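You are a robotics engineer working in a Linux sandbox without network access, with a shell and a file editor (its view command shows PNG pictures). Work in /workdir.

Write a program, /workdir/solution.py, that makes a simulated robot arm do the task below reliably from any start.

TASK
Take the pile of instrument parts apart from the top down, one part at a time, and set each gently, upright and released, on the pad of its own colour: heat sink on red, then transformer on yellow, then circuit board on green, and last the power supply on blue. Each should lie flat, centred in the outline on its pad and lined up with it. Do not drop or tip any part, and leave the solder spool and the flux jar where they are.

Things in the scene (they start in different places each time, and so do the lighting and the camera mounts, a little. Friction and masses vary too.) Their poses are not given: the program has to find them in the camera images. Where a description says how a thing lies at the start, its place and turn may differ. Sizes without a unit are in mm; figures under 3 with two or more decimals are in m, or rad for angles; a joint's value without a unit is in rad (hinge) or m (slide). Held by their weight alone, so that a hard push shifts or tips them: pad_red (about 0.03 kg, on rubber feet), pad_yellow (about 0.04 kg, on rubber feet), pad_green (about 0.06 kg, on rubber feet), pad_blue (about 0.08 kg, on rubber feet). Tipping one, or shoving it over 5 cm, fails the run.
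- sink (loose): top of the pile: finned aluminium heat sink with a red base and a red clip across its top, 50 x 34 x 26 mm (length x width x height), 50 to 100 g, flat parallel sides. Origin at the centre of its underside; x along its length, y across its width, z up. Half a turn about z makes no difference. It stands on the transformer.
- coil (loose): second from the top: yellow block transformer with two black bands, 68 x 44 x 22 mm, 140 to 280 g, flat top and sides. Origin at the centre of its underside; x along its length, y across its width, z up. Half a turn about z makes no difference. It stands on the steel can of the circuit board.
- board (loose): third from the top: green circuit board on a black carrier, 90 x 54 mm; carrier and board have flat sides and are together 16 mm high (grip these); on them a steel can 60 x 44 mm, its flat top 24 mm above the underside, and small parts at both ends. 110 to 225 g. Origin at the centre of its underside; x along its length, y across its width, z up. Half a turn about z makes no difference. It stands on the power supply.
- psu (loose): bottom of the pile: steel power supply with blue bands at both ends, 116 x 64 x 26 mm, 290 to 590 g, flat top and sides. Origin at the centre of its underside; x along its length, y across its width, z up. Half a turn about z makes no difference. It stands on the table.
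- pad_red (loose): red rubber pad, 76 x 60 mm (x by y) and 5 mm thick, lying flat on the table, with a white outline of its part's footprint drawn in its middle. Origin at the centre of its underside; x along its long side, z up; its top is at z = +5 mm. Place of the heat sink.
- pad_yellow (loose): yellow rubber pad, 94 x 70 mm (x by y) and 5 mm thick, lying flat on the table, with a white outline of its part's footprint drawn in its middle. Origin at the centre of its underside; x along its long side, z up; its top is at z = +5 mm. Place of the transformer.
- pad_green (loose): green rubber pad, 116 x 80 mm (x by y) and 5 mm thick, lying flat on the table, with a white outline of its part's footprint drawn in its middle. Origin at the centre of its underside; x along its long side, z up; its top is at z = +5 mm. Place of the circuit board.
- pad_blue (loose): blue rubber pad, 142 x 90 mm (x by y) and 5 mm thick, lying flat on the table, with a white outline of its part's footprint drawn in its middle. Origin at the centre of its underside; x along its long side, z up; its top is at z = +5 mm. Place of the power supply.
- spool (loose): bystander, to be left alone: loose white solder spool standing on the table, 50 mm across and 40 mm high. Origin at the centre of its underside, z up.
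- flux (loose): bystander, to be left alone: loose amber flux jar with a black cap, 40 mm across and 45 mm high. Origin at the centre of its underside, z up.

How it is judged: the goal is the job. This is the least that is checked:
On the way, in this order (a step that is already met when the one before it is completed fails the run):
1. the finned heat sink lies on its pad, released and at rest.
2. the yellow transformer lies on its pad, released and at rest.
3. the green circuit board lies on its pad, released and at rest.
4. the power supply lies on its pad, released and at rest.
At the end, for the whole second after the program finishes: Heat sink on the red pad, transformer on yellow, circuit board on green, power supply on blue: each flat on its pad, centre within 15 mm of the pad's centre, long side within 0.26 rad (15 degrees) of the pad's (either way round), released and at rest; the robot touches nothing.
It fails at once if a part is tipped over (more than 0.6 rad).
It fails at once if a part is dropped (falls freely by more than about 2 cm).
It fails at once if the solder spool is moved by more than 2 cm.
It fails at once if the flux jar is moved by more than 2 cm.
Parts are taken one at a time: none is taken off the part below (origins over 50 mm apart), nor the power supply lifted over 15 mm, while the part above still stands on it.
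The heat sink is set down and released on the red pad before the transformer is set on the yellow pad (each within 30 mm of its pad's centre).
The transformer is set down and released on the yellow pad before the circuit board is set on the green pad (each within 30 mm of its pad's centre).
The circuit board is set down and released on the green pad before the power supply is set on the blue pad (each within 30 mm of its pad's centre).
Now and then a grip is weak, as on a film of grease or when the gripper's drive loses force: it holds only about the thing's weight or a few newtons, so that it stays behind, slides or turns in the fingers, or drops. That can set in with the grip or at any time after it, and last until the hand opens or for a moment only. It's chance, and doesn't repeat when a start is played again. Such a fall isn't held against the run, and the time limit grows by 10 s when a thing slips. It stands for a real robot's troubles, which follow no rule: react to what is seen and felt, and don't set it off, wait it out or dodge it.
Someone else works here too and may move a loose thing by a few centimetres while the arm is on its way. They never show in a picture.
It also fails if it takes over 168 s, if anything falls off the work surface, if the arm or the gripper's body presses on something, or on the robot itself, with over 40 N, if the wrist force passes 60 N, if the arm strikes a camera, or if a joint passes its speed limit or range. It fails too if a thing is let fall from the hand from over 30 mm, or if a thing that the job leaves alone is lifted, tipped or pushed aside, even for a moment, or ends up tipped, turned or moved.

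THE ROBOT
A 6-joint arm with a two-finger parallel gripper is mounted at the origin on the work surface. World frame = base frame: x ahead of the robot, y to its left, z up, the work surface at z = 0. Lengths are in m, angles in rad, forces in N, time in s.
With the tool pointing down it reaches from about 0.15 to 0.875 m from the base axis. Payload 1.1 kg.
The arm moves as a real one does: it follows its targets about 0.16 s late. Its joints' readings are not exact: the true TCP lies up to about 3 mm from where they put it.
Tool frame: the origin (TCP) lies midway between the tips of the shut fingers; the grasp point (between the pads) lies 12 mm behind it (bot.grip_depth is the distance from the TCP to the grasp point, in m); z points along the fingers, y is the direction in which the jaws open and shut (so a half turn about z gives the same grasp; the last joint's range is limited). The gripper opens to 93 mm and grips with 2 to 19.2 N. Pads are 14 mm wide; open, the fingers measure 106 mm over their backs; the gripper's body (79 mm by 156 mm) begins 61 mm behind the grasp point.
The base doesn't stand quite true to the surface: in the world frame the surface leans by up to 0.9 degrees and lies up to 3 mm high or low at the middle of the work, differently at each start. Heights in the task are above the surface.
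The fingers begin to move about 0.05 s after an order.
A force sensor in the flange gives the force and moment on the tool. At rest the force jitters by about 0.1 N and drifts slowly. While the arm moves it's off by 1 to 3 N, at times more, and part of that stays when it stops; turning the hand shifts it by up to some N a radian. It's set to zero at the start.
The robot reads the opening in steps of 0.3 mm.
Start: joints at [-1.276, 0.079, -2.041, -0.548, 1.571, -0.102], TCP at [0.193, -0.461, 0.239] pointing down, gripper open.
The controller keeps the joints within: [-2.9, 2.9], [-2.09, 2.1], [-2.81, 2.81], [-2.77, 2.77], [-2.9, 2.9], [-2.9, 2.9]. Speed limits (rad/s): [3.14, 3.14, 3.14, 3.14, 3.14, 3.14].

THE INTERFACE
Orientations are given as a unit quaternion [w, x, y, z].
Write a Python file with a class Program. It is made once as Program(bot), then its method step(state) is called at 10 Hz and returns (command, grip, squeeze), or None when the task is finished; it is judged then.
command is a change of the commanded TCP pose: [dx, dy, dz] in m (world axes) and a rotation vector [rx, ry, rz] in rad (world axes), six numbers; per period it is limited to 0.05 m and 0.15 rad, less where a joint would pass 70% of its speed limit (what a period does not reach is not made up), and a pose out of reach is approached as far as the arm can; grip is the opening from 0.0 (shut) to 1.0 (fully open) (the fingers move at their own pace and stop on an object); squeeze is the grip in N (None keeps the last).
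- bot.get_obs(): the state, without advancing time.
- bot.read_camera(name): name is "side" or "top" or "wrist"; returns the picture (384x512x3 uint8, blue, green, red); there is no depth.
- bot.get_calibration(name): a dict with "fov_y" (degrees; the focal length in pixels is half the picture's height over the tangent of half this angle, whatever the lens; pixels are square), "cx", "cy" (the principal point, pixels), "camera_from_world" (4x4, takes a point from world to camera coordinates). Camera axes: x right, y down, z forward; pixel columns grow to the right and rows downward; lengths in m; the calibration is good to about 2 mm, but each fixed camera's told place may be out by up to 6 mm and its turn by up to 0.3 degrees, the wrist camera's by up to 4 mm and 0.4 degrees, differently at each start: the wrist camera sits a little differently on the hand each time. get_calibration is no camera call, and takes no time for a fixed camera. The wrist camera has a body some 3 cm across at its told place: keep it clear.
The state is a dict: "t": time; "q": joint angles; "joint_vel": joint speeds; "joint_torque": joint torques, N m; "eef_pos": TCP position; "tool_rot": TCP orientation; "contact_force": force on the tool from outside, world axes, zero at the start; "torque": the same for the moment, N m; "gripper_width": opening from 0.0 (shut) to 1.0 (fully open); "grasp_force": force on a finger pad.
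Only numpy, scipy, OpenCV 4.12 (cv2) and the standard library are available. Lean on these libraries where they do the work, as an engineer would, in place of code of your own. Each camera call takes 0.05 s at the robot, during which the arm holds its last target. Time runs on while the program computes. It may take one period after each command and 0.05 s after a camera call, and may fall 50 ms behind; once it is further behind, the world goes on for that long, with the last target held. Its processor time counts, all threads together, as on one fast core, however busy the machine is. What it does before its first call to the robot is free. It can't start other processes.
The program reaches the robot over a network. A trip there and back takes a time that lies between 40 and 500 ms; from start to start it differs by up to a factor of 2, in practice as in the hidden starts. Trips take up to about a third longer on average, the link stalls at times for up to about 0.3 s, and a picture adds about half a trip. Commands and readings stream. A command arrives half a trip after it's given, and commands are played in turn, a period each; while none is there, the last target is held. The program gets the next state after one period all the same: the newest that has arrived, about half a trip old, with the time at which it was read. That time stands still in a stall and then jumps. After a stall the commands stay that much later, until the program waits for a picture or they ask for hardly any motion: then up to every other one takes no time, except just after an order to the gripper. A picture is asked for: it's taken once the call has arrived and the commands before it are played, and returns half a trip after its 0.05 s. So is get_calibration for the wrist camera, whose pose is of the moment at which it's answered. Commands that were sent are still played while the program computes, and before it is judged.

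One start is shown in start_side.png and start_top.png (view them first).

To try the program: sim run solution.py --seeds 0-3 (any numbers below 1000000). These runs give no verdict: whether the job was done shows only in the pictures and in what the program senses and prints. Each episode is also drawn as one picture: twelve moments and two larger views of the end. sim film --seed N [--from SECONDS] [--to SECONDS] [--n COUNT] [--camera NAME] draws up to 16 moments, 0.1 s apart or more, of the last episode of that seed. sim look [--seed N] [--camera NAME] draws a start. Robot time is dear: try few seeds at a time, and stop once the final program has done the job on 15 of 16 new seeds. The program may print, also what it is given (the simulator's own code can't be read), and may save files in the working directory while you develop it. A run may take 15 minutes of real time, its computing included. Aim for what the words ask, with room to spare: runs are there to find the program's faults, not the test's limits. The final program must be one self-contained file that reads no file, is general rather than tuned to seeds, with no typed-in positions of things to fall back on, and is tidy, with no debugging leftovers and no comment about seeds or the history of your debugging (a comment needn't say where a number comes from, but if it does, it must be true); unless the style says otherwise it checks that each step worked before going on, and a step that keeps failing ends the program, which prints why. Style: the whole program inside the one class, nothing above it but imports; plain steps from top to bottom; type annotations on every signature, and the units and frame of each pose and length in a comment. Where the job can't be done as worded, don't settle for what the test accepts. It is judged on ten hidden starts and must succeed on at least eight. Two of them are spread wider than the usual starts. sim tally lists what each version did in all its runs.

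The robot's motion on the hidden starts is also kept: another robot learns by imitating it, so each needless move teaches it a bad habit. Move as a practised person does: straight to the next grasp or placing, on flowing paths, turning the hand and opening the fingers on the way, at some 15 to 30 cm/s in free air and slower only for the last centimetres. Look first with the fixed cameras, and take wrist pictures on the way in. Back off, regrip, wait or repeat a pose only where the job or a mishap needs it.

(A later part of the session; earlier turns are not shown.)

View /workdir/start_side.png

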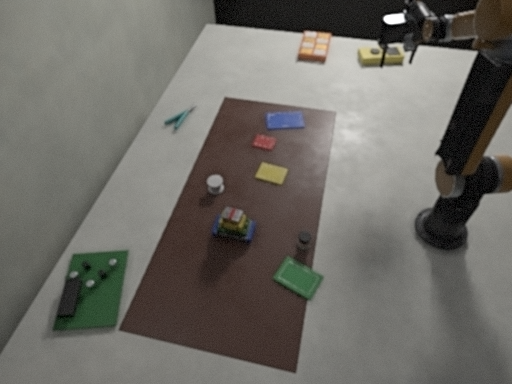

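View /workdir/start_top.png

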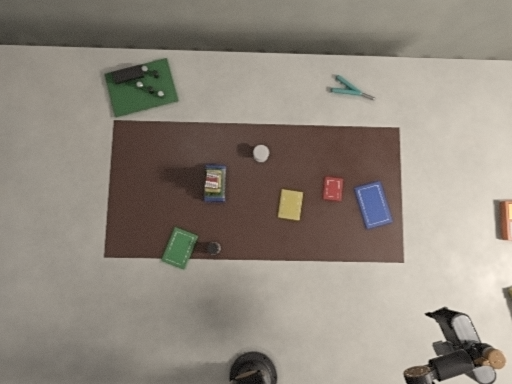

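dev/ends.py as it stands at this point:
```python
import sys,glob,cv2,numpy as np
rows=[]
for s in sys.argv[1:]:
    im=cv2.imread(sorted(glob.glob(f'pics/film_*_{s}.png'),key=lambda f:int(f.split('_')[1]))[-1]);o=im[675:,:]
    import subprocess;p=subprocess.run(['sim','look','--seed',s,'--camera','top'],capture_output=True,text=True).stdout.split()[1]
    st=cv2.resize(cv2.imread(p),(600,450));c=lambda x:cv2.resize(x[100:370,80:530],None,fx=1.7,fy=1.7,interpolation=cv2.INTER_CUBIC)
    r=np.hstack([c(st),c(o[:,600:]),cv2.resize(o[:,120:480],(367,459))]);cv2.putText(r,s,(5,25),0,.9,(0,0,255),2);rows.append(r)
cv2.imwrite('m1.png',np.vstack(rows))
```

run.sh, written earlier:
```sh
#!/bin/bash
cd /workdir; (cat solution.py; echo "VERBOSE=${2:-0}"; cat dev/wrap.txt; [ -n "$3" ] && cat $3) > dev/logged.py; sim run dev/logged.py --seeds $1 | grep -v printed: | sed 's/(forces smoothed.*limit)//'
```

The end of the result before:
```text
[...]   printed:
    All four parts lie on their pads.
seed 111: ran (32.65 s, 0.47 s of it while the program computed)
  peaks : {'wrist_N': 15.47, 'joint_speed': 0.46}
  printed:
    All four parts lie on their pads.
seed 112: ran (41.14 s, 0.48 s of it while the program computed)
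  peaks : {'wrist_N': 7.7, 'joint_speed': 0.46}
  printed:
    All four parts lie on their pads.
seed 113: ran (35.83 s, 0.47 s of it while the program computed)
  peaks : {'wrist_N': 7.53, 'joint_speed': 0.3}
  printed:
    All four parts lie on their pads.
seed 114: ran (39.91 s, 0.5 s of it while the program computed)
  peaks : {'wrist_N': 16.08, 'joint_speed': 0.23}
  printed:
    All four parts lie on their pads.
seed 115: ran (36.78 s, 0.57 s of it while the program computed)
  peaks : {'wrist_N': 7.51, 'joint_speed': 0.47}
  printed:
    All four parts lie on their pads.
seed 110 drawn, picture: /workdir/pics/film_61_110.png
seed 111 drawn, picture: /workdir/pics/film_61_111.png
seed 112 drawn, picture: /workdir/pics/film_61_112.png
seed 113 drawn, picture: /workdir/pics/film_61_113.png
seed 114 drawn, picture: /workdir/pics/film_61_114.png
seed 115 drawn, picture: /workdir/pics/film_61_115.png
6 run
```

```bash
cd /workdir; python3 dev/ends.py 110 111 112 && cp m1.png e1.png; python3 dev/ends.py 113 114 115 && cp m1.png e2.png; sim tally | tail -20; cat final.txt | grep -v drawn
```

View /workdir/e1.png

View /workdir/e2.png

```text
versions 1-2: 2 runs
version 3, dev/probe2.py: 1 runs, on seeds 0; peak wrist force 19 N, highest fall 0 mm, largest shift of a thing to be left alone 0 mm
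version 4, dev/probe0.py: 12 runs, on seeds 1-12; peak wrist force 0 N, highest fall 0 mm, largest shift of a thing to be left alone 0 mm
version 5, dev/logged.py: 2 runs, on seeds 1-2; peak wrist force 2 N, highest fall 0 mm, largest shift of a thing to be left alone 0 mm
version 6, dev/logged.py: 2 runs, on seeds 1-2; peak wrist force 21 N, highest fall 0 mm, largest shift of a thing to be left alone 0 mm
version 7, dev/logged.py: 4 runs, on seeds 3-6; peak wrist force 13 N, highest fall 0 mm, largest shift of a thing to be left alone 0 mm
version 8, dev/logged.py: 4 runs, on seeds 7-10; peak wrist force 7 N, highest fall 0 mm, largest shift of a thing to be left alone 0 mm
version 9, dev/logged.py: 2 runs, on seeds 11-12; peak wrist force 8 N, highest fall 58 mm, largest shift of a thing to be left alone 0 mm
version 10, dev/logged.py: 2 runs, on seeds 13-14; peak wrist force 22 N, highest fall 1 mm, largest shift of a thing to be left alone 22 mm
version 11, dev/logged.py: 6 runs, on seeds 21,26,31,38,41,47; peak wrist force 0 N, highest fall 0 mm, largest shift of a thing to be left alone 0 mm
version 12, dev/logged.py: 6 runs, on seeds 21,26,31,38,41,47; peak wrist force 16 N, highest fall 0 mm, largest shift of a thing to be left alone 0 mm
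version 13, solution.py as it stands: 16 runs, on seeds 100-115; peak wrist force 16 N, highest fall 0 mm, largest shift of a thing to be left alone 0 mm
version 14, dev/logged.py: 2 runs, on seeds 108-109; peak wrist force 10 N, highest fall 0 mm, largest shift of a thing to be left alone 0 mm
seed 100: ran (35.13 s, 0.52 s of it while the program computed)
  peaks : {'wrist_N': 10.38, 'joint_speed': 0.23}
  printed:
    All four parts lie on their pads.
seed 101: ran (41.22 s, 0.57 s of it while the program computed)
  peaks : {'wrist_N': 7.68, 'joint_speed': 0.24}
  printed:
    psu, attempt 1: it slipped out of the fingers
    All four parts lie on their pads.
seed 102: ran (36.78 s, 0.42 s of it while the program computed)
  peaks : {'wrist_N': 7.37, 'joint_speed': 0.2}; upsets: ['pad_red was moved 26 mm at 7.0 s']
  printed:
    All four parts lie on their pads.
seed 103: ran (36.71 s, 0.89 s of it while the program computed)
  peaks : {'wrist_N': 7.37, 'joint_speed': 0.21}; upsets: ['pad_red was moved 18 mm at 2.2 s']
  printed:
    sink, attempt 1: it slipped out of the fingers
    All four parts lie on their pads.
4 run
seed 104: ran (38.39 s, 0.51 s of it while the program computed)
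  peaks : {'wrist_N': 7.37, 'joint_speed': 0.32}
  printed:
    board, attempt 1: it slipped out of the fingers
    All four parts lie on their pads.
seed 105: ran (35.32 s, 0.48 s of it while the program computed)
  peaks : {'wrist_N': 9.28, 'joint_speed': 0.49}; upsets: ['pad_red was moved 29 mm at 4.3 s']
  printed:
    All four parts lie on their pads.
seed 106: ran (37.72 s, 0.49 s of it while the program computed)
  peaks : {'wrist_N': 9.79, 'joint_speed': 0.27}
  printed:
    All four parts lie on their pads.
seed 107: ran (38.36 s, 0.48 s of it while the program computed)
  peaks : {'wrist_N': 12.49, 'joint_speed': 0.45}
  printed:
    All four parts lie on their pads.
seed 108: ran (48.48 s, 0.59 s of it while the program computed)
  peaks : {'wrist_N': 6.88, 'joint_speed': 0.33}; upsets: ['pad_red was moved 27 mm at 7.8 s']
  printed:
    coil, attempt 1: it slipped out of the fingers
    board, attempt 1: it slipped out of the fingers
    All four parts lie on their pads.
seed 109: ran (43.17 s, 0.78 s of it while the program computed)
  peaks : {'wrist_N': 7.02, 'joint_speed': 0.45}
  printed:
    sink, attempt 1: it slipped out of the fingers
    board, attempt 1: it slipped out of the fingers
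    All four parts lie on their pads.
6 run
seed 110: ran (35.05 s, 0.47 s of it while the program computed)
  peaks : {'wrist_N': 8.39, 'joint_speed': 0.31}
  printed:
    All four parts lie on their pads.
seed 111: ran (32.65 s, 0.47 s of it while the program computed)
  peaks : {'wrist_N': 15.47, 'joint_speed': 0.46}
  printed:
    All four parts lie on their pads.
seed 112: ran (41.14 s, 0.48 s of it while the program computed)
  peaks : {'wrist_N': 7.7, 'joint_speed': 0.46}
  printed:
    All four parts lie on their pads.
seed 113: ran (35.83 s, 0.47 s of it while the program computed)
  peaks : {'wrist_N': 7.53, 'joint_speed': 0.3}
  printed:
    All four parts lie on their pads.
seed 114: ran (39.91 s, 0.5 s of it while the program computed)
  peaks : {'wrist_N': 16.08, 'joint_speed': 0.23}
  printed:
    All four parts lie on their pads.
seed 115: ran (36.78 s, 0.57 s of it while the program computed)
  peaks : {'wrist_N': 7.51, 'joint_speed': 0.47}
  printed:
    All four parts lie on their pads.
6 run
```

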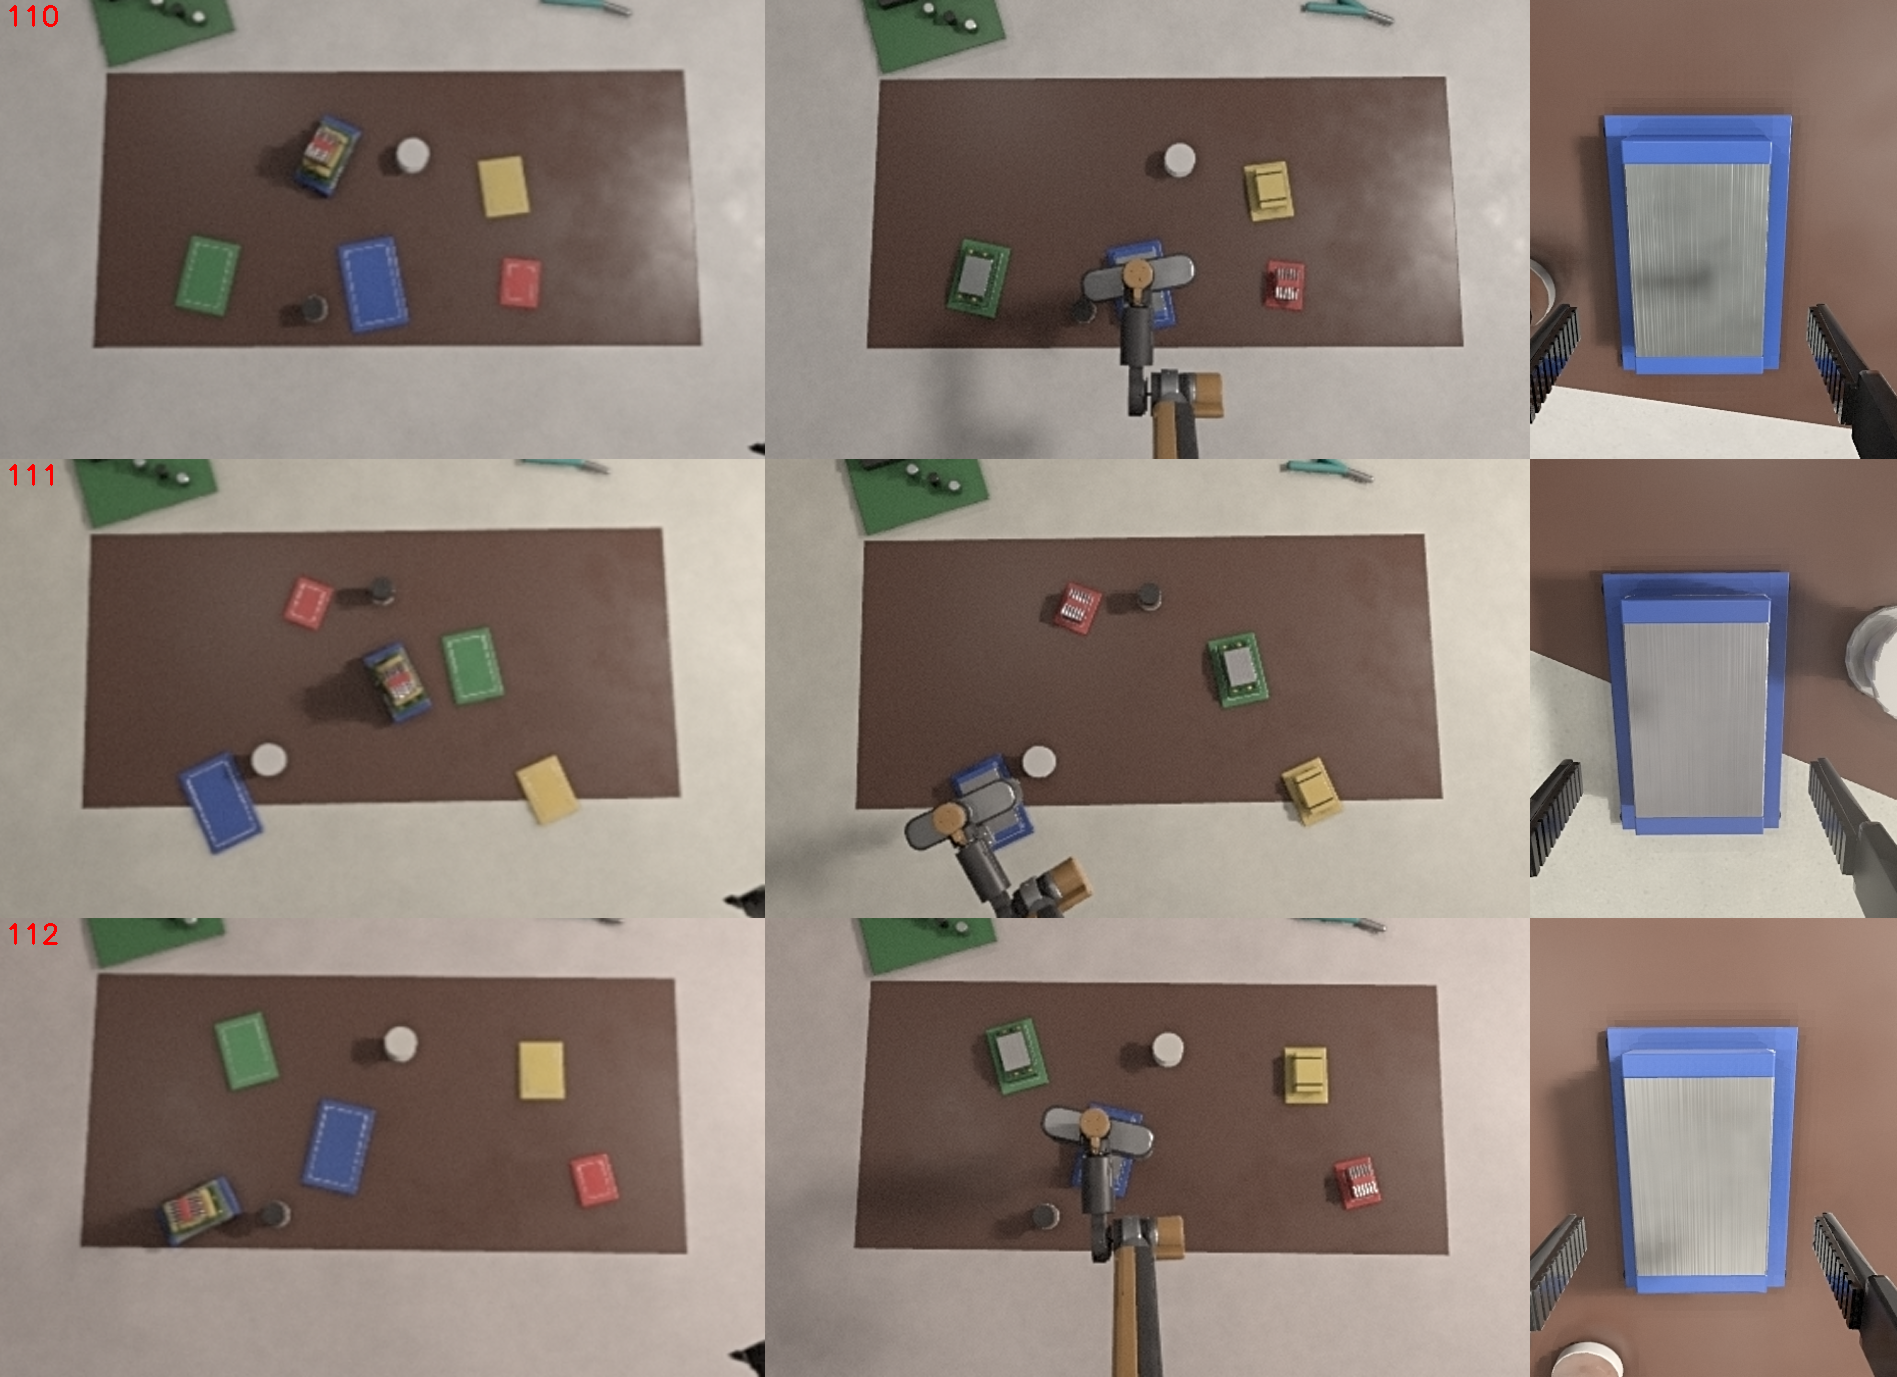

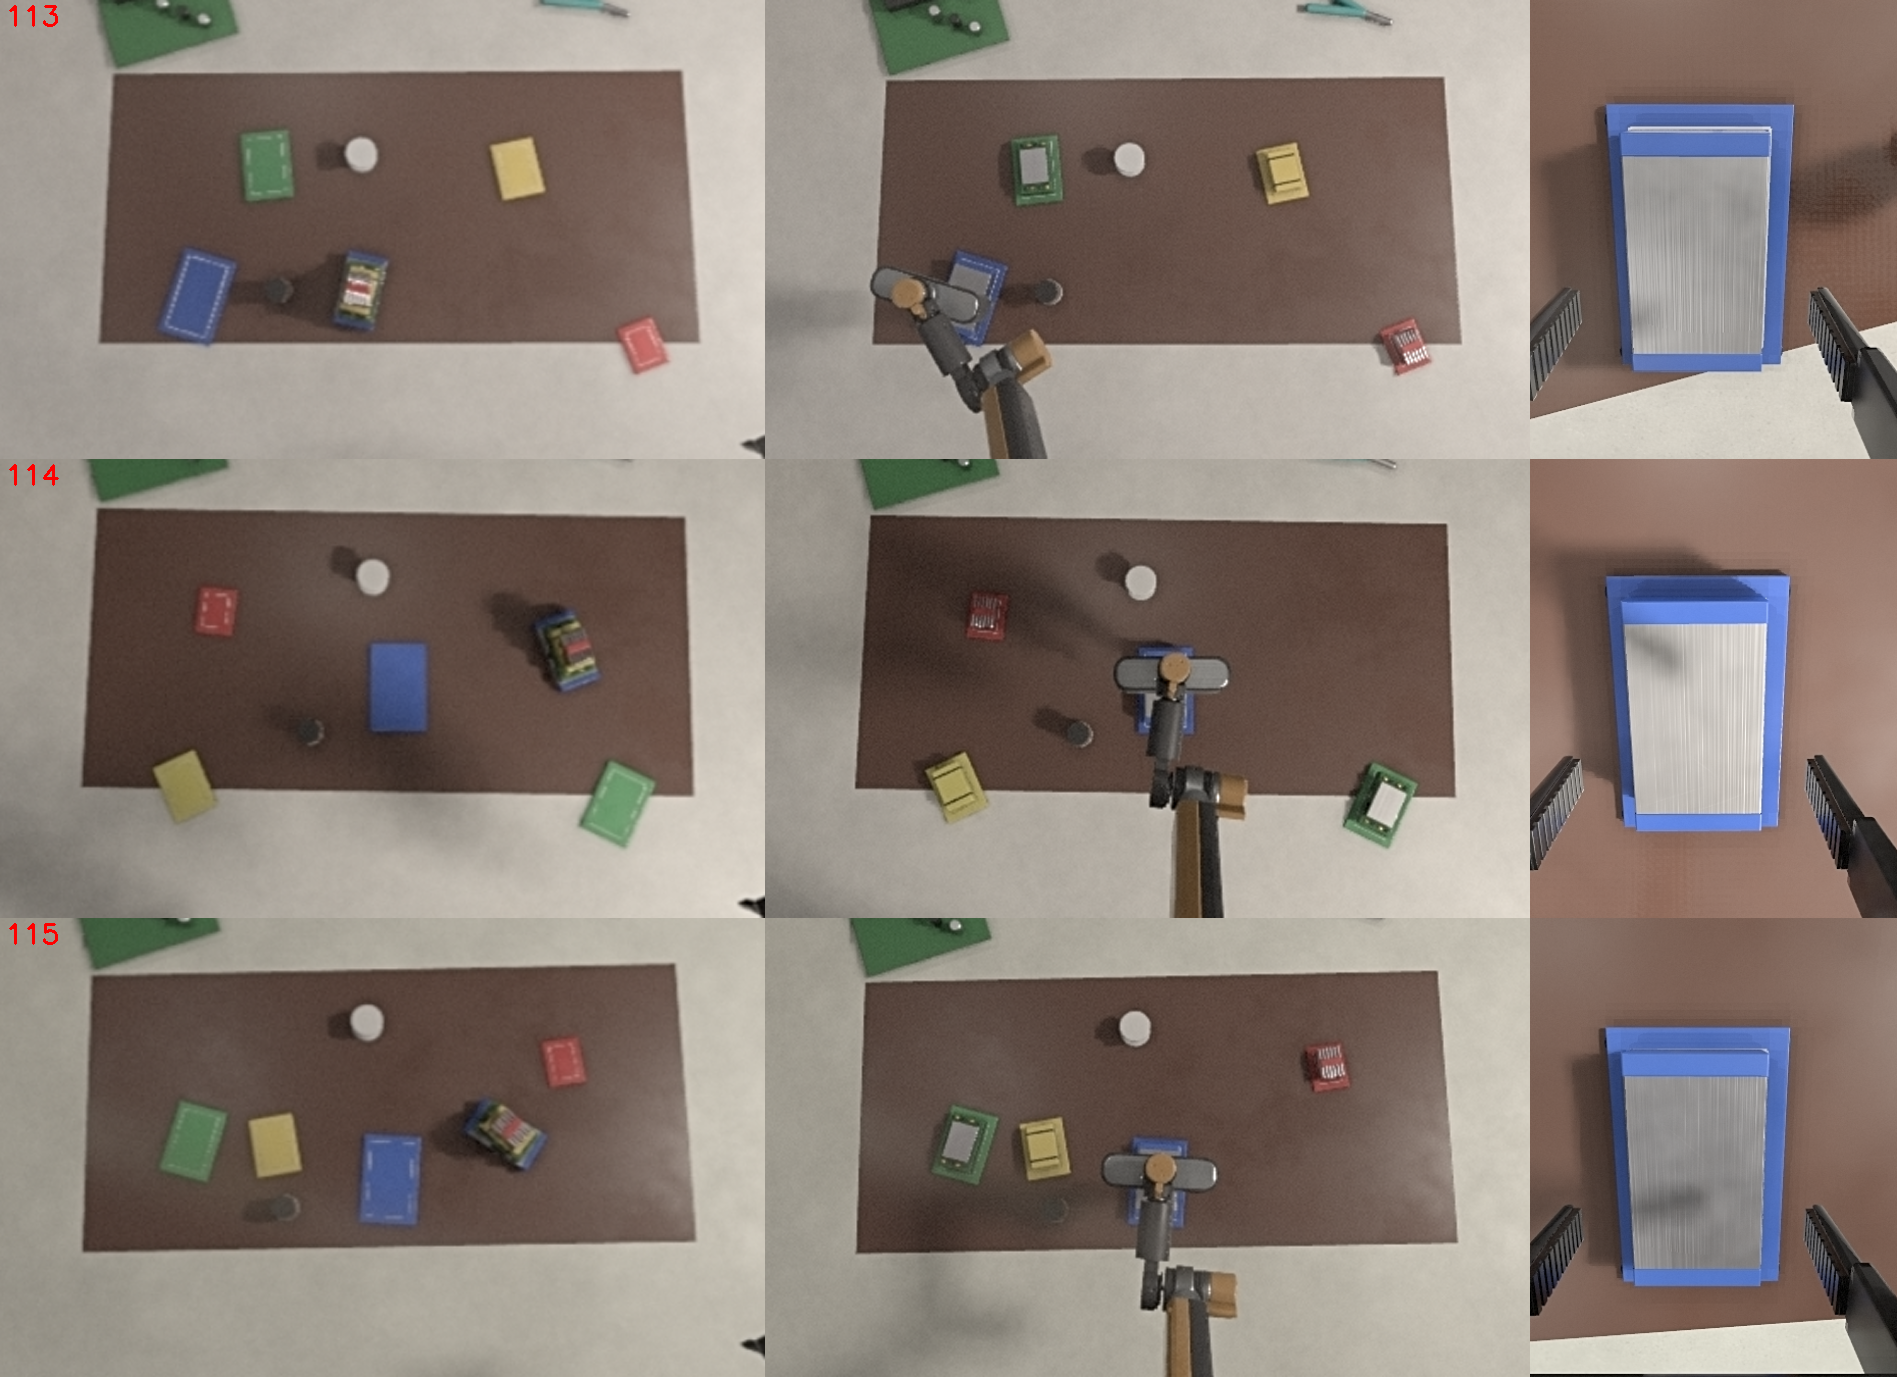

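```bash
cd /workdir; cat solution.py
```

```bash
cd /workdir; ls dev logs; cat dev/run.sh; for f in dev/*swing* dev/*off* dev/addon*; do [ -f $f ] && echo "== $f" && cat $f; done; python3 dev/ends.py 13 14 && cp m1.png e3.png
```

View /workdir/e3.png

```text
from collections import deque
from itertools import product
from typing import Any, Callable, Generator, NamedTuple, Sequence

import cv2
import numpy as np
from scipy.interpolate import PchipInterpolator
from scipy.optimize import least_squares
from scipy.spatial.transform import Rotation


class Program:
    """Takes the pile apart from the top down and sets each part on the pad of its colour.

    The top camera gives rough places. A wrist picture on the way in gives the exact one, by
    fitting the thing's edges. Moves are overlapping smooth strokes, so corners are rounded.

    Lengths are in m and angles in rad unless a comment says otherwise. A "pose" is a 4x4 matrix
    from a thing's own frame to the world frame. An "aim" is a TCP pose in the world frame as
    (x, y, z, tilt about x, tilt about y, yaw), the tool pointing straight down at zero tilt.
    """

    class Mishap(Exception):
        """A step did not work."""

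    class Model(NamedTuple):
        points: np.ndarray  # Nx3 points on a thing's edges, m, its own frame
        along: np.ndarray  # Nx3 unit directions of the edges, its own frame
        tints: np.ndarray  # N names in TINTS: the tint is stronger to the left of the edge
        drops: np.ndarray  # N depths, m, to which the tint runs on down the side below the edge

    class View(NamedTuple):
        image: np.ndarray  # blue, green, red, as floats
        clear: np.ndarray  # 1 where nothing known is in the way, else 0
        projection: np.ndarray  # 3x4, world frame (m) to pixels
        eye: np.ndarray  # camera position, m, world frame
        tool: np.ndarray  # TCP pose when the picture was taken

    class Fit(NamedTuple):
        pose: np.ndarray  # of the thing
        match: float  # share of its edge points in view that were found in the picture
        doubt: float  # standard deviation of its position along the surface, m

    Steps = Generator[None, None, Any]  # yields once per control period

    PARTS = ("sink", "coil", "board", "psu")  # top down
    PAD = {"sink": "pad_red", "coil": "pad_yellow", "board": "pad_green", "psu": "pad_blue"}
    SIZE = {  # length, width, height, m, own frame
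        "sink": (0.050, 0.034, 0.026), "pad_red": (0.076, 0.060, 0.005),
        "coil": (0.068, 0.044, 0.022), "pad_yellow": (0.094, 0.070, 0.005),
        "board": (0.090, 0.054, 0.024), "pad_green": (0.116, 0.080, 0.005),
        "psu": (0.116, 0.064, 0.026), "pad_blue": (0.142, 0.090, 0.005),
    }
    TINTS = {  # weights of blue, green and red
        "light": (0.33, 0.34, 0.33), "red": (0.0, -1.0, 1.0), "yellow": (-1.0, 0.75, 0.25),
        "green": (-0.4, 1.0, -0.6), "blue": (1.0, -0.3, -0.7),
        "steel_on_green": (0.6, -0.6, 0.7), "steel_on_blue": (-0.6, 0.4, 0.9),
        "steel_on_any": (-0.6, 0.4, 0.9),  # this one may be stronger on either side of an edge
    }

    PERIOD = 0.1  # s
    EXPOSURE = 0.05  # s
    SPEED = 0.28  # m/s, in free air
    TURN_SPEED = 1.2  # rad/s
    WRIST_RANGE = 2.55  # rad, hand's yaw either side of the direction from the base to the TCP
    FULL_OPENING = 0.093  # m
    SQUEEZE = 19.2  # N
    FINGER_ROOM = 0.010  # m, between each open finger and the part
    TIP_HEIGHT = 0.0055  # m, of the fingertips above a gripped part's underside
    SAFE_HEIGHT = 0.075  # m above the surface: clear of the spool, the jar and placed parts
    BUMP_FORCE = 7.0  # N, upward: stops a descent
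    TOUCH_FORCE = 2.0  # N, upward: the part has met its pad
    PLACED_WITHIN = (0.005, 0.06)  # m and rad, between a placed part and its pad
    ATTEMPTS = 6  # for each part
    NEAR_TURNS = np.radians(range(-18, 19, 6))  # rad, tried about an expected pose
    ALL_TURNS = np.radians(range(0, 180, 6))  # rad, tried when a thing may lie any way round
    LEVEL_SLACK = (0.01, 0.01, 0.02, 0, 0, 0.1)  # m and rad, own frame: see refine
    TILTED_SLACK = (0.01, 0.01, 0.02, 0.2, 0.2, 0.1)  # the same for a thing that may lean
    FAIR_MATCH = 0.5  # share of edge points that confirms a thing near where it is expected
    GOOD_MATCH = 0.6  # share needed when it could be anywhere
    MAX_DOUBT = 0.0015  # m, of a fitted position

    def __init__(self, bot: Any) -> None:
        self.bot = bot
        self.models = self.build_models()
        self.poses: dict[str, np.ndarray] = {}  # latest known pose of each part and pad
        self.surface = 0.0  # height of the surface where last measured, m, world frame
        self.pile = list(self.PARTS)  # parts that are still where they were stacked
        self.knocked: set[str] = set()  # placed parts that a falling one may have hit
        self.held: np.ndarray | None = None  # pose of the gripped part in the tool frame
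        self.held_part = ""  # its name
        self.opening = self.FULL_OPENING  # as ordered, m
        self.plan = np.zeros((0, 6))  # changes of aim for the coming periods
        self.states = deque([bot.get_obs()], maxlen=4)  # the latest readings, oldest first
        self.aim = self.aim_of(self.tool_pose(self.states[-1]))  # as commanded so far
        self.wrist_lens = bot.get_calibration("wrist")
        self.wrist_mount = (np.linalg.inv(self.tool_pose(bot.get_obs()))  # camera in tool frame
                            @ np.linalg.inv(self.wrist_lens["camera_from_world"]))
        self.picture_time = np.inf  # shortest camera call so far, s
        self.steps = self.job()

    def step(self, state: dict[str, Any]) -> tuple[np.ndarray, float, float] | None:
        """Runs the job for one period, then sends the plan's next change of aim."""
        self.note(state)
        try:
            next(self.steps)
        except StopIteration:
            return None
        before = self.pose_of(self.aim)
        self.aim = self.aim + self.plan[:1].sum(axis=0)
        self.plan = self.plan[1:]
        after = self.pose_of(self.aim)
        turn = Rotation.from_matrix(after[:3, :3] @ before[:3, :3].T).as_rotvec()
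        command = np.r_[after[:3, 3] - before[:3, 3], turn]  # m and rad, world axes
        return command, self.opening / self.FULL_OPENING, self.SQUEEZE

    # ---------------------------------------------------------------- the job

    def job(self) -> Steps:
        """The whole task, from top to bottom."""
        try:
            self.calibrate_wrist()
            self.survey()
            for part in self.PARTS:
                yield from self.move_part(part)
            for part in self.PARTS:
                if part in self.knocked:
                    yield from self.move_part(part, astray=True)
        except self.Mishap as mishap:
            print(f"Stopping: {mishap}")
        else:
            print("All four parts lie on their pads.")
        yield from self.follow()

    def calibrate_wrist(self) -> None:
        """Corrects the wrist camera's told mount by where it sees the open fingers."""
        view = self.wrist_view()
        told = view.tool @ self.shift(rotation=(np.pi, 0, 0))  # pose of the fingers' model
        slack = (0.004, 0.004, 0.004, 0, 0, 0.005)  # m and rad, that model's frame
        fit = self.refine(view, "fingers", told, slack, ranges=(0.006, 0.003, 0.001))
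        if fit.match < self.GOOD_MATCH:
            print("The fingers are not clear in the wrist picture; keeping the told mount.")
            return
        camera = told @ np.linalg.inv(fit.pose) @ view.tool @ self.wrist_mount  # its true pose
        self.wrist_mount = np.linalg.solve(view.tool, camera)

    def survey(self) -> None:
        """Finds the pads and the pile in the top camera, anywhere in reach ahead of the robot."""
        image, _ = self.take_picture("top")
        lens = self.bot.get_calibration("top")
        view = self.make_view(image, lens, np.linalg.inv(lens["camera_from_world"]), np.eye(4))
        middle, reach = self.shift((0.46, 0, 0)), (0.34, 0.68)  # the area searched, m, world frame
        # The most distinct come first and are then hidden, so the others aren't mistaken for them.
        for name in ("pad_blue", "pad_green", "pad_red", "pad_yellow", "pile"):
            rough, score = self.search(view, name, middle, reach, np.radians(range(0, 180, 15)),
                                       cell=0.005, sharp=12)
            if score < 0.1:
                raise self.Mishap(f"the top camera does not show {name}")
            self.poses[name], _ = self.search(view, name, rough, (0.01, 0.01),
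                                              np.radians(range(-10, 11, 2)), cell=0.002)
            if name != "pile":
                view = self.hide_part(view, name, self.poses[name])
        self.restack(self.poses.pop("pile"))

    def move_part(self, part: str, astray: bool = False) -> Steps:
        """Brings a part to its pad. If astray, as after a mishap, it is sought more widely."""
        for attempt in range(self.ATTEMPTS):
            try:
                if self.held is None:
                    view = yield from self.approach_part(part, astray)
                    if astray and self.lies_on_pad(view, part):
                        self.rise()
                        return
                    yield from self.grasp(part)
                yield from self.approach_pad(part)
                yield from self.set_down(part)
                yield from self.release(part)
                return
            except self.Mishap as mishap:
                print(f"{part}, attempt {attempt + 1}: {mishap}")
                astray = True
                self.halt()
                self.rise()
        raise self.Mishap(f"the {part} is not on its pad after {self.ATTEMPTS} attempts")

    def approach_part(self, part: str, astray: bool) -> Steps:
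        """Goes over the part and locates it, from higher up if need be; returns the picture."""
        self.open_for(part)
        lowest = max(self.top_of(part) + 0.045, self.clear_height() + 0.04 * astray)  # m, world
        for higher, reach in ((0, 0.10 if astray else 0.055), (0.12, 0.18)):  # m
            hover = self.level_aim(self.poses[part], lowest + higher)
            view = yield from self.travel_and_look(hover)
            pose = self.locate_part(view, part, reach, astray or higher > 0)
            if pose is None:
                continue
            self.poses[part] = pose
            if part in self.pile:
                self.pile.remove(part)
                below = sum(self.SIZE[name][2] for name in self.pile)  # m, to the surface
                self.restack(pose @ self.shift((0, 0, -below)))
            return view
        raise self.Mishap("the wrist camera does not show it")

    def grasp(self, part: str) -> Steps:
        """Closes across the middle of the part; grips afresh if the grip feels weak."""
        width = self.SIZE[part][1]  # m
        grip = self.shift((0, 0, self.TIP_HEIGHT), (np.pi, 0, 0))  # TCP in the part's frame
        self.go_down(self.nearest_turn(self.aim_of(self.poses[part] @ grip)))
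        if (yield from self.feel(linger=2)):
            raise self.Mishap("the fingers met something on the way down")
        for _ in range(2):
            self.opening = 0.0
            yield from self.wait_for(lambda: self.gap() < width + 0.002, periods=10)
            firm = yield from self.wait_for(
                lambda: self.states[-1]["grasp_force"] > 0.6 * self.SQUEEZE, periods=2)
            if firm and abs(self.gap() - width) < 0.003:
                self.held, self.held_part = np.linalg.inv(grip), part
                self.aim[:3] = self.states[-1]["eef_pos"]  # at rest, so the reading is the aim
                return
            yield from self.let_go(part)
        raise self.Mishap("the fingers got no firm grip on it")

    def approach_pad(self, part: str) -> Steps:
        """Carries the part over its pad, then locates the part in the hand and the pad past it."""
        pad = self.PAD[part]
        lowest = self.clear_height() + self.held[2, 3]  # m, world frame
        # The hand stays back a little along its x axis, so that the part doesn't hide the pad.
        for back, higher, reach in ((self.SIZE[part][0] / 12, 0, 0.055), (0.07, 0.05, 0.11)):  # m
            hover = self.level_aim(self.poses[pad], lowest + higher)
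            hover[:2] -= back * self.pose_of(hover)[:2, 0]
            view = yield from self.travel_and_look(hover)
            self.held = self.locate_held(view, part)
            pose = self.locate_pad(self.hide_part(view, part, view.tool @ self.held), pad, reach)
            if pose is not None:
                self.poses[pad] = pose
                return
        raise self.Mishap(f"the wrist camera does not show {pad}")

    def set_down(self, part: str) -> Steps:
        """Lowers the part onto the middle of its pad until the pad is felt."""
        pad = self.PAD[part]
        place = self.poses[pad] @ self.shift((0, 0, self.SIZE[pad][2]))  # the part's pose to be
        if place[:3, 0] @ self.pose_of(self.aim)[:3, 0] < 0:
            place = place @ self.shift(rotation=(0, 0, np.pi))
        goal = self.aim_of(place @ np.linalg.inv(self.held))
        goal[5] = np.unwrap([self.aim[5], goal[5]])[1]
        self.go_down(goal)
        if not (yield from self.feel(linger=18, creep=0.0008, touch_height=goal[2] + 0.004)):
            raise self.Mishap("the pad was not felt")
        early = self.states[-1]["eef_pos"][2] - goal[2]  # m above where the touch was expected
        if early > self.SIZE[part][2] - self.TIP_HEIGHT:  # more than the part can have slid
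            raise self.Mishap("it met something above the pad")
        if early < -0.003:  # it slid up the fingers, whose tips must not drag the pad as they open
            self.stroke(np.array([0, 0, 0.002, 0, 0, 0]))
        self.poses[part] = place

    def release(self, part: str) -> Steps:
        """Lets go, and checks the part against its pad while the hand rises."""
        yield from self.let_go(part)
        view = self.wrist_view()
        self.rise()
        yield
        pose = self.locate(view, part, [self.poses[part]], 0.015, (0,), self.LEVEL_SLACK)
        if pose is None:
            raise self.Mishap("it is not where it was set down")
        self.poses[part] = pose
        yield
        if not self.lies_on_pad(view, part):
            raise self.Mishap("it does not lie in the outline on its pad")

    def lies_on_pad(self, view: View, part: str) -> bool:
        """Whether the part, as just located, lies flat, centred and lined up on its pad."""
        pad = self.PAD[part]
        if np.linalg.norm((self.poses[part] - self.poses[pad])[:2, 3]) > 0.03:
            return False
        pose = self.locate_pad(self.hide_part(view, part, self.poses[part]), pad, 0.055)
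        if pose is None:
            return False
        self.poses[pad] = pose
        on_pad = np.linalg.solve(self.poses[pad], self.poses[part])  # pad's frame
        centred = np.linalg.norm(on_pad[:2, 3]) < self.PLACED_WITHIN[0]
        lined_up = abs(on_pad[1, 0]) < self.PLACED_WITHIN[1]
        flat = on_pad[2, 2] > np.cos(0.1)
< truncated lines 284-491 >
...        upright = view.tool @ self.shift(self.held[:3, 3], (np.pi, 0, 0))
            fits = []
            for slid, swung in product((0.002, 0.012), np.linspace(-0.8, 0.8, 9)):  # m and rad
                guess = upright @ self.shift((0, 0, -slid), (0, swung, 0))
                start, _ = self.search(view, part, guess, (0.025, 0), (0,), cell=0.0015)
                fits.append(self.refine(view, part, start, (0.01, 0, 0.01, 0, 0.15, 0)))
            fit = max(fits, key=lambda fit: fit.match)
            if fit.match < self.GOOD_MATCH:
                return self.held
        return np.linalg.solve(view.tool, fit.pose)

    def locate_pad(self, view: View, pad: str, reach: float) -> np.ndarray | None:
        """The pose of a pad within reach (m) of where it is expected."""
        turns = self.NEAR_TURNS if reach < 0.1 else self.ALL_TURNS
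        return self.locate(view, pad, [self.poses[pad]], reach, turns, self.LEVEL_SLACK)

    def locate(self, view: View, name: str, guesses: list[np.ndarray], reach: float,
               turns: Sequence[float], slack: Sequence[float],
               least: float = FAIR_MATCH) -> np.ndarray | None:
        """The pose that fits a wrist picture best near any of the guessed poses.

        None unless its match is above least. reach (m) and turns (rad) are as in search, and
        slack (m and rad) is as in refine.
        """
        view = self.hide_fingers(view, self.gap())
        cell = 0.0015 if name == "sink" else 0.002  # m: the fins need the finer grid
        starts = [self.search(view, name, guess, (reach, reach), turns, cell)[0]
                  for guess in guesses]
        fit = max((self.refine(view, name, start, slack) for start in (guesses[0], *starts)),
                  key=lambda fit: fit.match * (fit.doubt < self.MAX_DOUBT))
        return fit.pose if fit.match > least and fit.doubt < self.MAX_DOUBT else None

    # ---------------------------------------------------------------- seeing

    def build_models(self) -> dict[str, Model]:
        """Edge models. An edge is (tint, start, end, drop), in mm in the thing's own frame."""
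        def across(tint: str, x: float, half: float, z: float, drop: float = 0) -> tuple:
            return tint, (x, 0, z), (x, half, z), drop

        def lengthwise(tint: str, y: float, x0: float, x1: float, z: float,
                       drop: float = 0) -> tuple:
            return tint, (x1, y, z), (x0, y, z), drop

        def flipped(edge: tuple) -> tuple:
            return edge[0], edge[2], edge[1], edge[3]

        # One quarter of each thing. The tint is stronger inside the edge; if flipped, outside.
        # An edge that is listed several times counts for more.
        fins = (3.15, 9.45, 15.75)  # y of their middles
        edges = {
            "sink": [across("red", 6.3, 16, 26), lengthwise("red", 17, 0, 5, 26),  # clip
                     *(lengthwise("light", y + 1.3, 8, 24, 26) for y in fins),
                     *(flipped(lengthwise("light", y - 1.3, 8, 24, 26)) for y in fins),
                     *(("light", (25, y - 1, 26), (25, y + 1, 26), 0) for y in fins)],
            "coil": [across("light", 20.8, 20, 22), flipped(across("light", 24.5, 20, 22)),  # band
                     *4 * [flipped(lengthwise("light", 22, 21.6, 23.6, 22, 22))],  # band's end
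                     lengthwise("yellow", 22, 0, 19, 22, 22)],
            "board": [across("steel_on_green", 29.7, 20, 24),  # can
                      lengthwise("steel_on_green", 21.7, 0, 28, 24)],
            "psu": [*2 * [across("steel_on_blue", 48.8, 30, 26)],  # band
                    lengthwise("blue", 32.1, 50, 57, 26, 26),  # band's end
                    lengthwise("steel_on_any", 31.7, 0, 47, 26)],
            "pile": [flipped(across("blue", 49, 30, 26)), across("blue", 58, 30, 26),
                     lengthwise("blue", 32, 50, 57, 26), across("green", 45, 25, 42),
                     lengthwise("green", 27, 0, 43, 42), across("yellow", 34, 20, 72),
                     lengthwise("yellow", 22, 0, 32, 72), across("red", 6, 16, 98)],
        }
        for part, pad in self.PAD.items():
            tint = pad.removeprefix("pad_")
            x, y, _ = 500 * np.array(self.SIZE[pad])  # corner of the pad
            u, v, _ = 500 * np.array(self.SIZE[part]) + 2  # corner of its white outline
            edges[pad] = [across(tint, x, y - 2, 5, 2), lengthwise(tint, y, 0, x - 2, 5, 2),
                          across(tint, u - 1, v - 2, 5), lengthwise(tint, v - 1, 0, u - 2, 5),
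                          flipped(across(tint, u + 1, v - 2, 5)),
                          flipped(lengthwise(tint, v + 1, 0, u - 2, 5))]
        quarters = ((1, 1, 1), (-1, 1, 1), (1, -1, 1), (-1, -1, 1))
        models = {name: self.sample_edges(found, quarters) for name, found in edges.items()}
        # One open finger's silhouette, in the tool frame turned over so that z points up.
        finger = [("light", (5.8, 46.5, 1.8), (-5.2, 46.5, 1.8), 0),
                  ("light", (7.3, 52, 1.8), (7.3, 49.5, 1.8), 0),
                  ("light", (7.3, 53.5, 35.8), (7.3, 52.8, 4.8), 0),
                  ("light", (-6.7, 46.5, 4.8), (-6.7, 46.5, 34.8), 0)]
        return models | {"fingers": self.sample_edges(finger, ((1, 1, 1), (1, -1, 1)))}

    def sample_edges(self, edges: list[tuple], mirrors: Sequence[tuple]) -> Model:
        """Spreads points along the edges (mm, own frame) and along their mirror images."""
        rows = []
        for tint, start, end, drop in edges:
            length = np.linalg.norm(np.subtract(end, start))
            count = max(2, round(length / 2.5))
            for mirror in np.array(mirrors):
                along = np.subtract(end, start) * mirror * mirror.prod() / length
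                for point in np.linspace(start, end, 2 * count + 1)[1::2] * mirror:
                    rows.append((point / 1000, along, tint, drop / 1000))
        return self.Model(*map(np.array, zip(*rows)))

    def make_view(self, image: np.ndarray, lens: dict[str, Any], camera: np.ndarray,
                  tool: np.ndarray) -> View:
        """A picture with its geometry; camera and tool are poses."""
        focal = image.shape[0] / 2 / np.tan(np.radians(lens["fov_y"]) / 2)  # pixels
        matrix = np.array([[focal, 0, lens["cx"]], [0, focal, lens["cy"]], [0, 0, 1]])
        return self.View(image.astype(np.float32), np.ones(image.shape[:2], np.float32),
                         matrix @ np.linalg.inv(camera)[:3], camera[:3, 3], tool)

    def hide(self, view: View, pose: np.ndarray, low: Sequence[float],
             high: Sequence[float]) -> View:
        """The view without what a box covers (corners low and high, m, in the pose's frame)."""
        corners = np.array(np.meshgrid(*zip(low, high))).reshape(3, -1).T
        outline = cv2.convexHull(self.project(view, pose, corners).round().astype(np.int32))
        clear = cv2.fillConvexPoly(view.clear.copy(), outline, 0)
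        return view._replace(clear=cv2.polylines(clear, [outline], True, 0, 5))

    def hide_part(self, view: View, name: str, pose: np.ndarray) -> View:
        """The view without what a part or pad at the pose covers."""
        length, width, height = self.SIZE[name]  # m
        return self.hide(view, pose, (-length / 2, -width / 2, 0), (length / 2, width / 2, height))

    def hide_fingers(self, view: View, opening: float) -> View:
        """The view without what the fingers cover at an opening (m)."""
        for side in (-1, 1):
            inner = side * opening / 2
            blade = (-0.007, inner, -0.04), (0.008, inner + side * 0.007, 0)  # m, tool frame
            knuckle = (-0.012, inner, -0.08), (0.012, inner + side * 0.016, -0.036)  # m, tool frame
            view = self.hide(self.hide(view, view.tool, *blade), view.tool, *knuckle)
        return view

    def search(self, view: View, name: str, guess: np.ndarray, reach: tuple[float, float],
               turns: Sequence[float], cell: float, sharp: float = 30) -> tuple[np.ndarray, float]:
        """The best pose on a grid, and its score from 0 to 1.

        The grid lies in the guessed pose's xy plane, out to reach (m, along x and y) in steps of
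        cell (m), and is tried at each of the turns (rad) about the guess's z axis.
        Edges steeper than sharp (picture levels per cell) all count much the same.
        """
        model = self.models[name]
        radius = int(np.linalg.norm(model.points[:, :2], axis=1).max() / cell) + 2  # cells
        half = np.ceil(np.divide(reach, cell)).astype(int)  # cells
        size = tuple(2 * (half + radius) + 1)
        corner = -(half + radius) * cell  # m, guess's frame
        layers = []  # the picture's slopes on the grid, for each tint and height of edge
        for tint, height in set(zip(model.tints, model.points[:, 2])):
            plane = np.array([[cell, 0, corner[0]], [0, cell, corner[1]],
                              [0, 0, height], [0, 0, 1]])  # cells to m, guess's frame
            warp = dict(M=view.projection @ guess @ plane, dsize=size,
                        flags=cv2.WARP_INVERSE_MAP | cv2.INTER_LINEAR)
            strength = cv2.warpPerspective(view.image, **warp, borderMode=cv2.BORDER_REPLICATE)
            strength = cv2.GaussianBlur(strength @ np.float32(self.TINTS[tint]), (0, 0), 0.6)
            dx, dy = (cv2.Sobel(strength, -1, i, 1 - i, scale=1 / 8) for i in (1, 0))
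            clear = cv2.erode(cv2.warpPerspective(view.clear, **warp), None)
            gain = clear / np.sqrt(dx ** 2 + dy ** 2 + sharp ** 2)
            layers.append((tint, cv2.merge([dx * gain, dy * gain]),
                           (model.tints == tint) & (model.points[:, 2] == height)))
        best = (guess, -np.inf)
        for turn in turns:
            spin = self.shift(rotation=(0, 0, turn))[:2, :2]
            cells = np.rint(model.points[:, :2] @ spin.T / cell).astype(int) + radius
            left = model.along[:, :2] @ spin.T @ [[0, 1], [-1, 0]]
            scores = 0
            for tint, slopes, chosen in layers:
                kernel = np.zeros((2 * radius + 1, 2 * radius + 1, 2), np.float32)
                np.add.at(kernel, (cells[chosen, 1], cells[chosen, 0]), left[chosen])
                agreement = cv2.matchTemplate(slopes, kernel, cv2.TM_CCORR)
                scores = scores + (np.abs(agreement) if tint == "steel_on_any" else agreement)
            _, score, _, place = cv2.minMaxLoc(scores / len(cells))
            if score > best[1]:
                best = guess @ self.shift((*((place - half) * cell), 0), (0, 0, turn)), score
        return best

    def refine(self, view: View, name: str, start: np.ndarray, slack: Sequence[float],
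               ranges: Sequence[float] = (0.004, 0.002, 0.001)) -> Fit:
        """Pulls the model's edges onto those in the picture, looking ranges (m) to each side.

        slack is how far the pose may be off: x, y, z (m) and turns about them (rad), own frame.
        """
        model = self.models[name]
        weights = np.float32([self.TINTS[tint] for tint in model.tints])
        outward = np.cross(model.along, (0, 0, 1))
        outward *= np.sign((outward * model.points).sum(axis=1, keepdims=True))
        eye = np.linalg.solve(start, np.r_[view.eye, 1])[:3]  # m, own frame
        side_seen = ((eye - model.points) * outward).sum(axis=1) > 0
        points = model.points - np.outer(side_seen * model.drops, (0, 0, 1))
        rows = np.arange(len(points))

        def moved(change: np.ndarray) -> np.ndarray:
            return start @ self.shift(*np.reshape(change * slack, (2, 3)))

        def misfit(change: np.ndarray) -> np.ndarray:
            gaps = ((self.project(view, moved(change), points) - seen) * normals).sum(axis=1)
            return np.r_[gaps[found], change]  # pixels, then shares of the slack

        change = np.zeros(6)
        for distance in ranges:
            pixels = self.project(view, moved(change), points)
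            tangents = self.project(view, moved(change), points + 0.001 * model.along) - pixels
            scales = np.linalg.norm(tangents, axis=1, keepdims=True)  # pixels per mm
            normals = tangents @ [[0, -1], [1, 0]] / scales
            span = max(2, round(1000 * distance * scales.mean()))  # pixels
            offsets = np.arange(-span - 1, span + 1.1, 0.5)
            lines = np.float32(pixels[:, None] + offsets[:, None] * normals[:, None])
            colours = cv2.remap(view.image, lines, None, cv2.INTER_CUBIC)
            profile = np.einsum("nkc,nc->nk", colours, weights)
            visible = cv2.remap(view.clear, lines, None, cv2.INTER_NEAREST).min(axis=1) > 0
            slope = (profile[:, 4:] - profile[:, :-4]) / 2  # per pixel
            slope = np.where(model.tints[:, None] == "steel_on_any", np.abs(slope), slope)
            peak = slope[:, 1:-1].argmax(axis=1) + 1
            before, top, after = (slope[rows, peak + i] for i in (-1, 0, 1))
            found = visible & (top > 5) & (top >= before) & (top >= after)
            between = (after - before) / np.maximum(4 * top - 2 * before - 2 * after, 1e-6)
            seen = pixels + normals * (offsets[peak + 2] + 0.5 * between)[:, None]
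            result = least_squares(misfit, change, loss="cauchy", f_scale=0.7, max_nfev=6)
            change = result.x
        spread = np.sqrt(np.diag(np.linalg.pinv(result.jac.T @ result.jac))) * slack
        match = np.count_nonzero(np.abs(result.fun[:-6]) < 1) / max(np.count_nonzero(visible), 40)
        return self.Fit(moved(change), match, spread[:2].max())

    # ---------------------------------------------------------------- geometry

    @staticmethod
    def project(view: View, pose: np.ndarray, points: np.ndarray) -> np.ndarray:
        """Pixels of points given in m in the pose's frame."""
        return cv2.perspectiveTransform(points[None], view.projection @ pose)[0]

    @staticmethod
    def shift(position: Sequence[float] = (0, 0, 0),
              rotation: Sequence[float] = (0, 0, 0)) -> np.ndarray:
        """A 4x4 transform from a position (m) and a rotation vector (rad)."""
        matrix = np.eye(4)
        matrix[:3, :3] = cv2.Rodrigues(np.array(rotation, float))[0]
        matrix[:3, 3] = position
        return matrix

    def tool_pose(self, state: dict[str, Any]) -> np.ndarray:
        """The TCP's pose in a reading."""
        turn = Rotation.from_quat(state["tool_rot"], scalar_first=True)
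        return self.shift(state["eef_pos"], turn.as_rotvec())

    def pose_of(self, aim: np.ndarray) -> np.ndarray:
        """An aim as a TCP pose."""
        turn = Rotation.from_euler("XYZ", aim[3:]) * Rotation.from_euler("x", np.pi)
        return self.shift(aim[:3], turn.as_rotvec())

    @staticmethod
    def aim_of(pose: np.ndarray) -> np.ndarray:
        """A TCP pose as an aim."""
        turn = Rotation.from_matrix(pose[:3, :3]) * Rotation.from_euler("x", np.pi)
        return np.r_[pose[:3, 3], turn.as_euler("XYZ")]
```

```text
dev:
an1.py
an2.py
an3.py
an4.py
an5.py
an6.py
dbg.py
dist.py
drop.txt
edges.py
ends.py
grips.py
job.txt
logged.py
probe0.py
probe1.py
probe2.py
prof.py
replay.py
run.sh
show.py
steps.py
swing.txt
top.py
util.py
weak.py
wrap.txt
zb.py
zoom.py

logs:
000.pkl
001.pkl
002.pkl
003.pkl
004.pkl
005.pkl
006.pkl
007.pkl
008.pkl
009.pkl
010.pkl
011.pkl
012.pkl
013.pkl
014.pkl
015.pkl
016.pkl
017.pkl
018.pkl
019.pkl
020.pkl
021.pkl
#!/bin/bash
cd /workdir; (cat solution.py; echo "VERBOSE=${2:-0}"; cat dev/wrap.txt; [ -n "$3" ] && cat $3) > dev/logged.py; sim run dev/logged.py --seeds $1 | grep -v printed: | sed 's/(forces smoothed.*limit)//'
== dev/swing.txt
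Logged = Program
class Program(Logged):
    def grasp(s, part):
        if not hasattr(s, 'seen'): s.seen = set()
        if part not in s.seen:
            s.seen.add(part); s.poses[part] = s.poses[part] @ s.shift((dict(sink=.012, coil=-.014, board=.016, psu=-.012)[part], 0, 0)); s.n = 0
        yield from super().grasp(part)
    def step(s, st):
        r = super().step(st)
        if r is None: return None
        if s.held is not None:
            s.n += 1
            if 8 <= s.n < 8 + dict(sink=6, coil=3, board=3, psu=2)[s.held_part]: return r[0], r[1], dict(sink=2., coil=2., board=2., psu=4.)[s.held_part]
        return r
```

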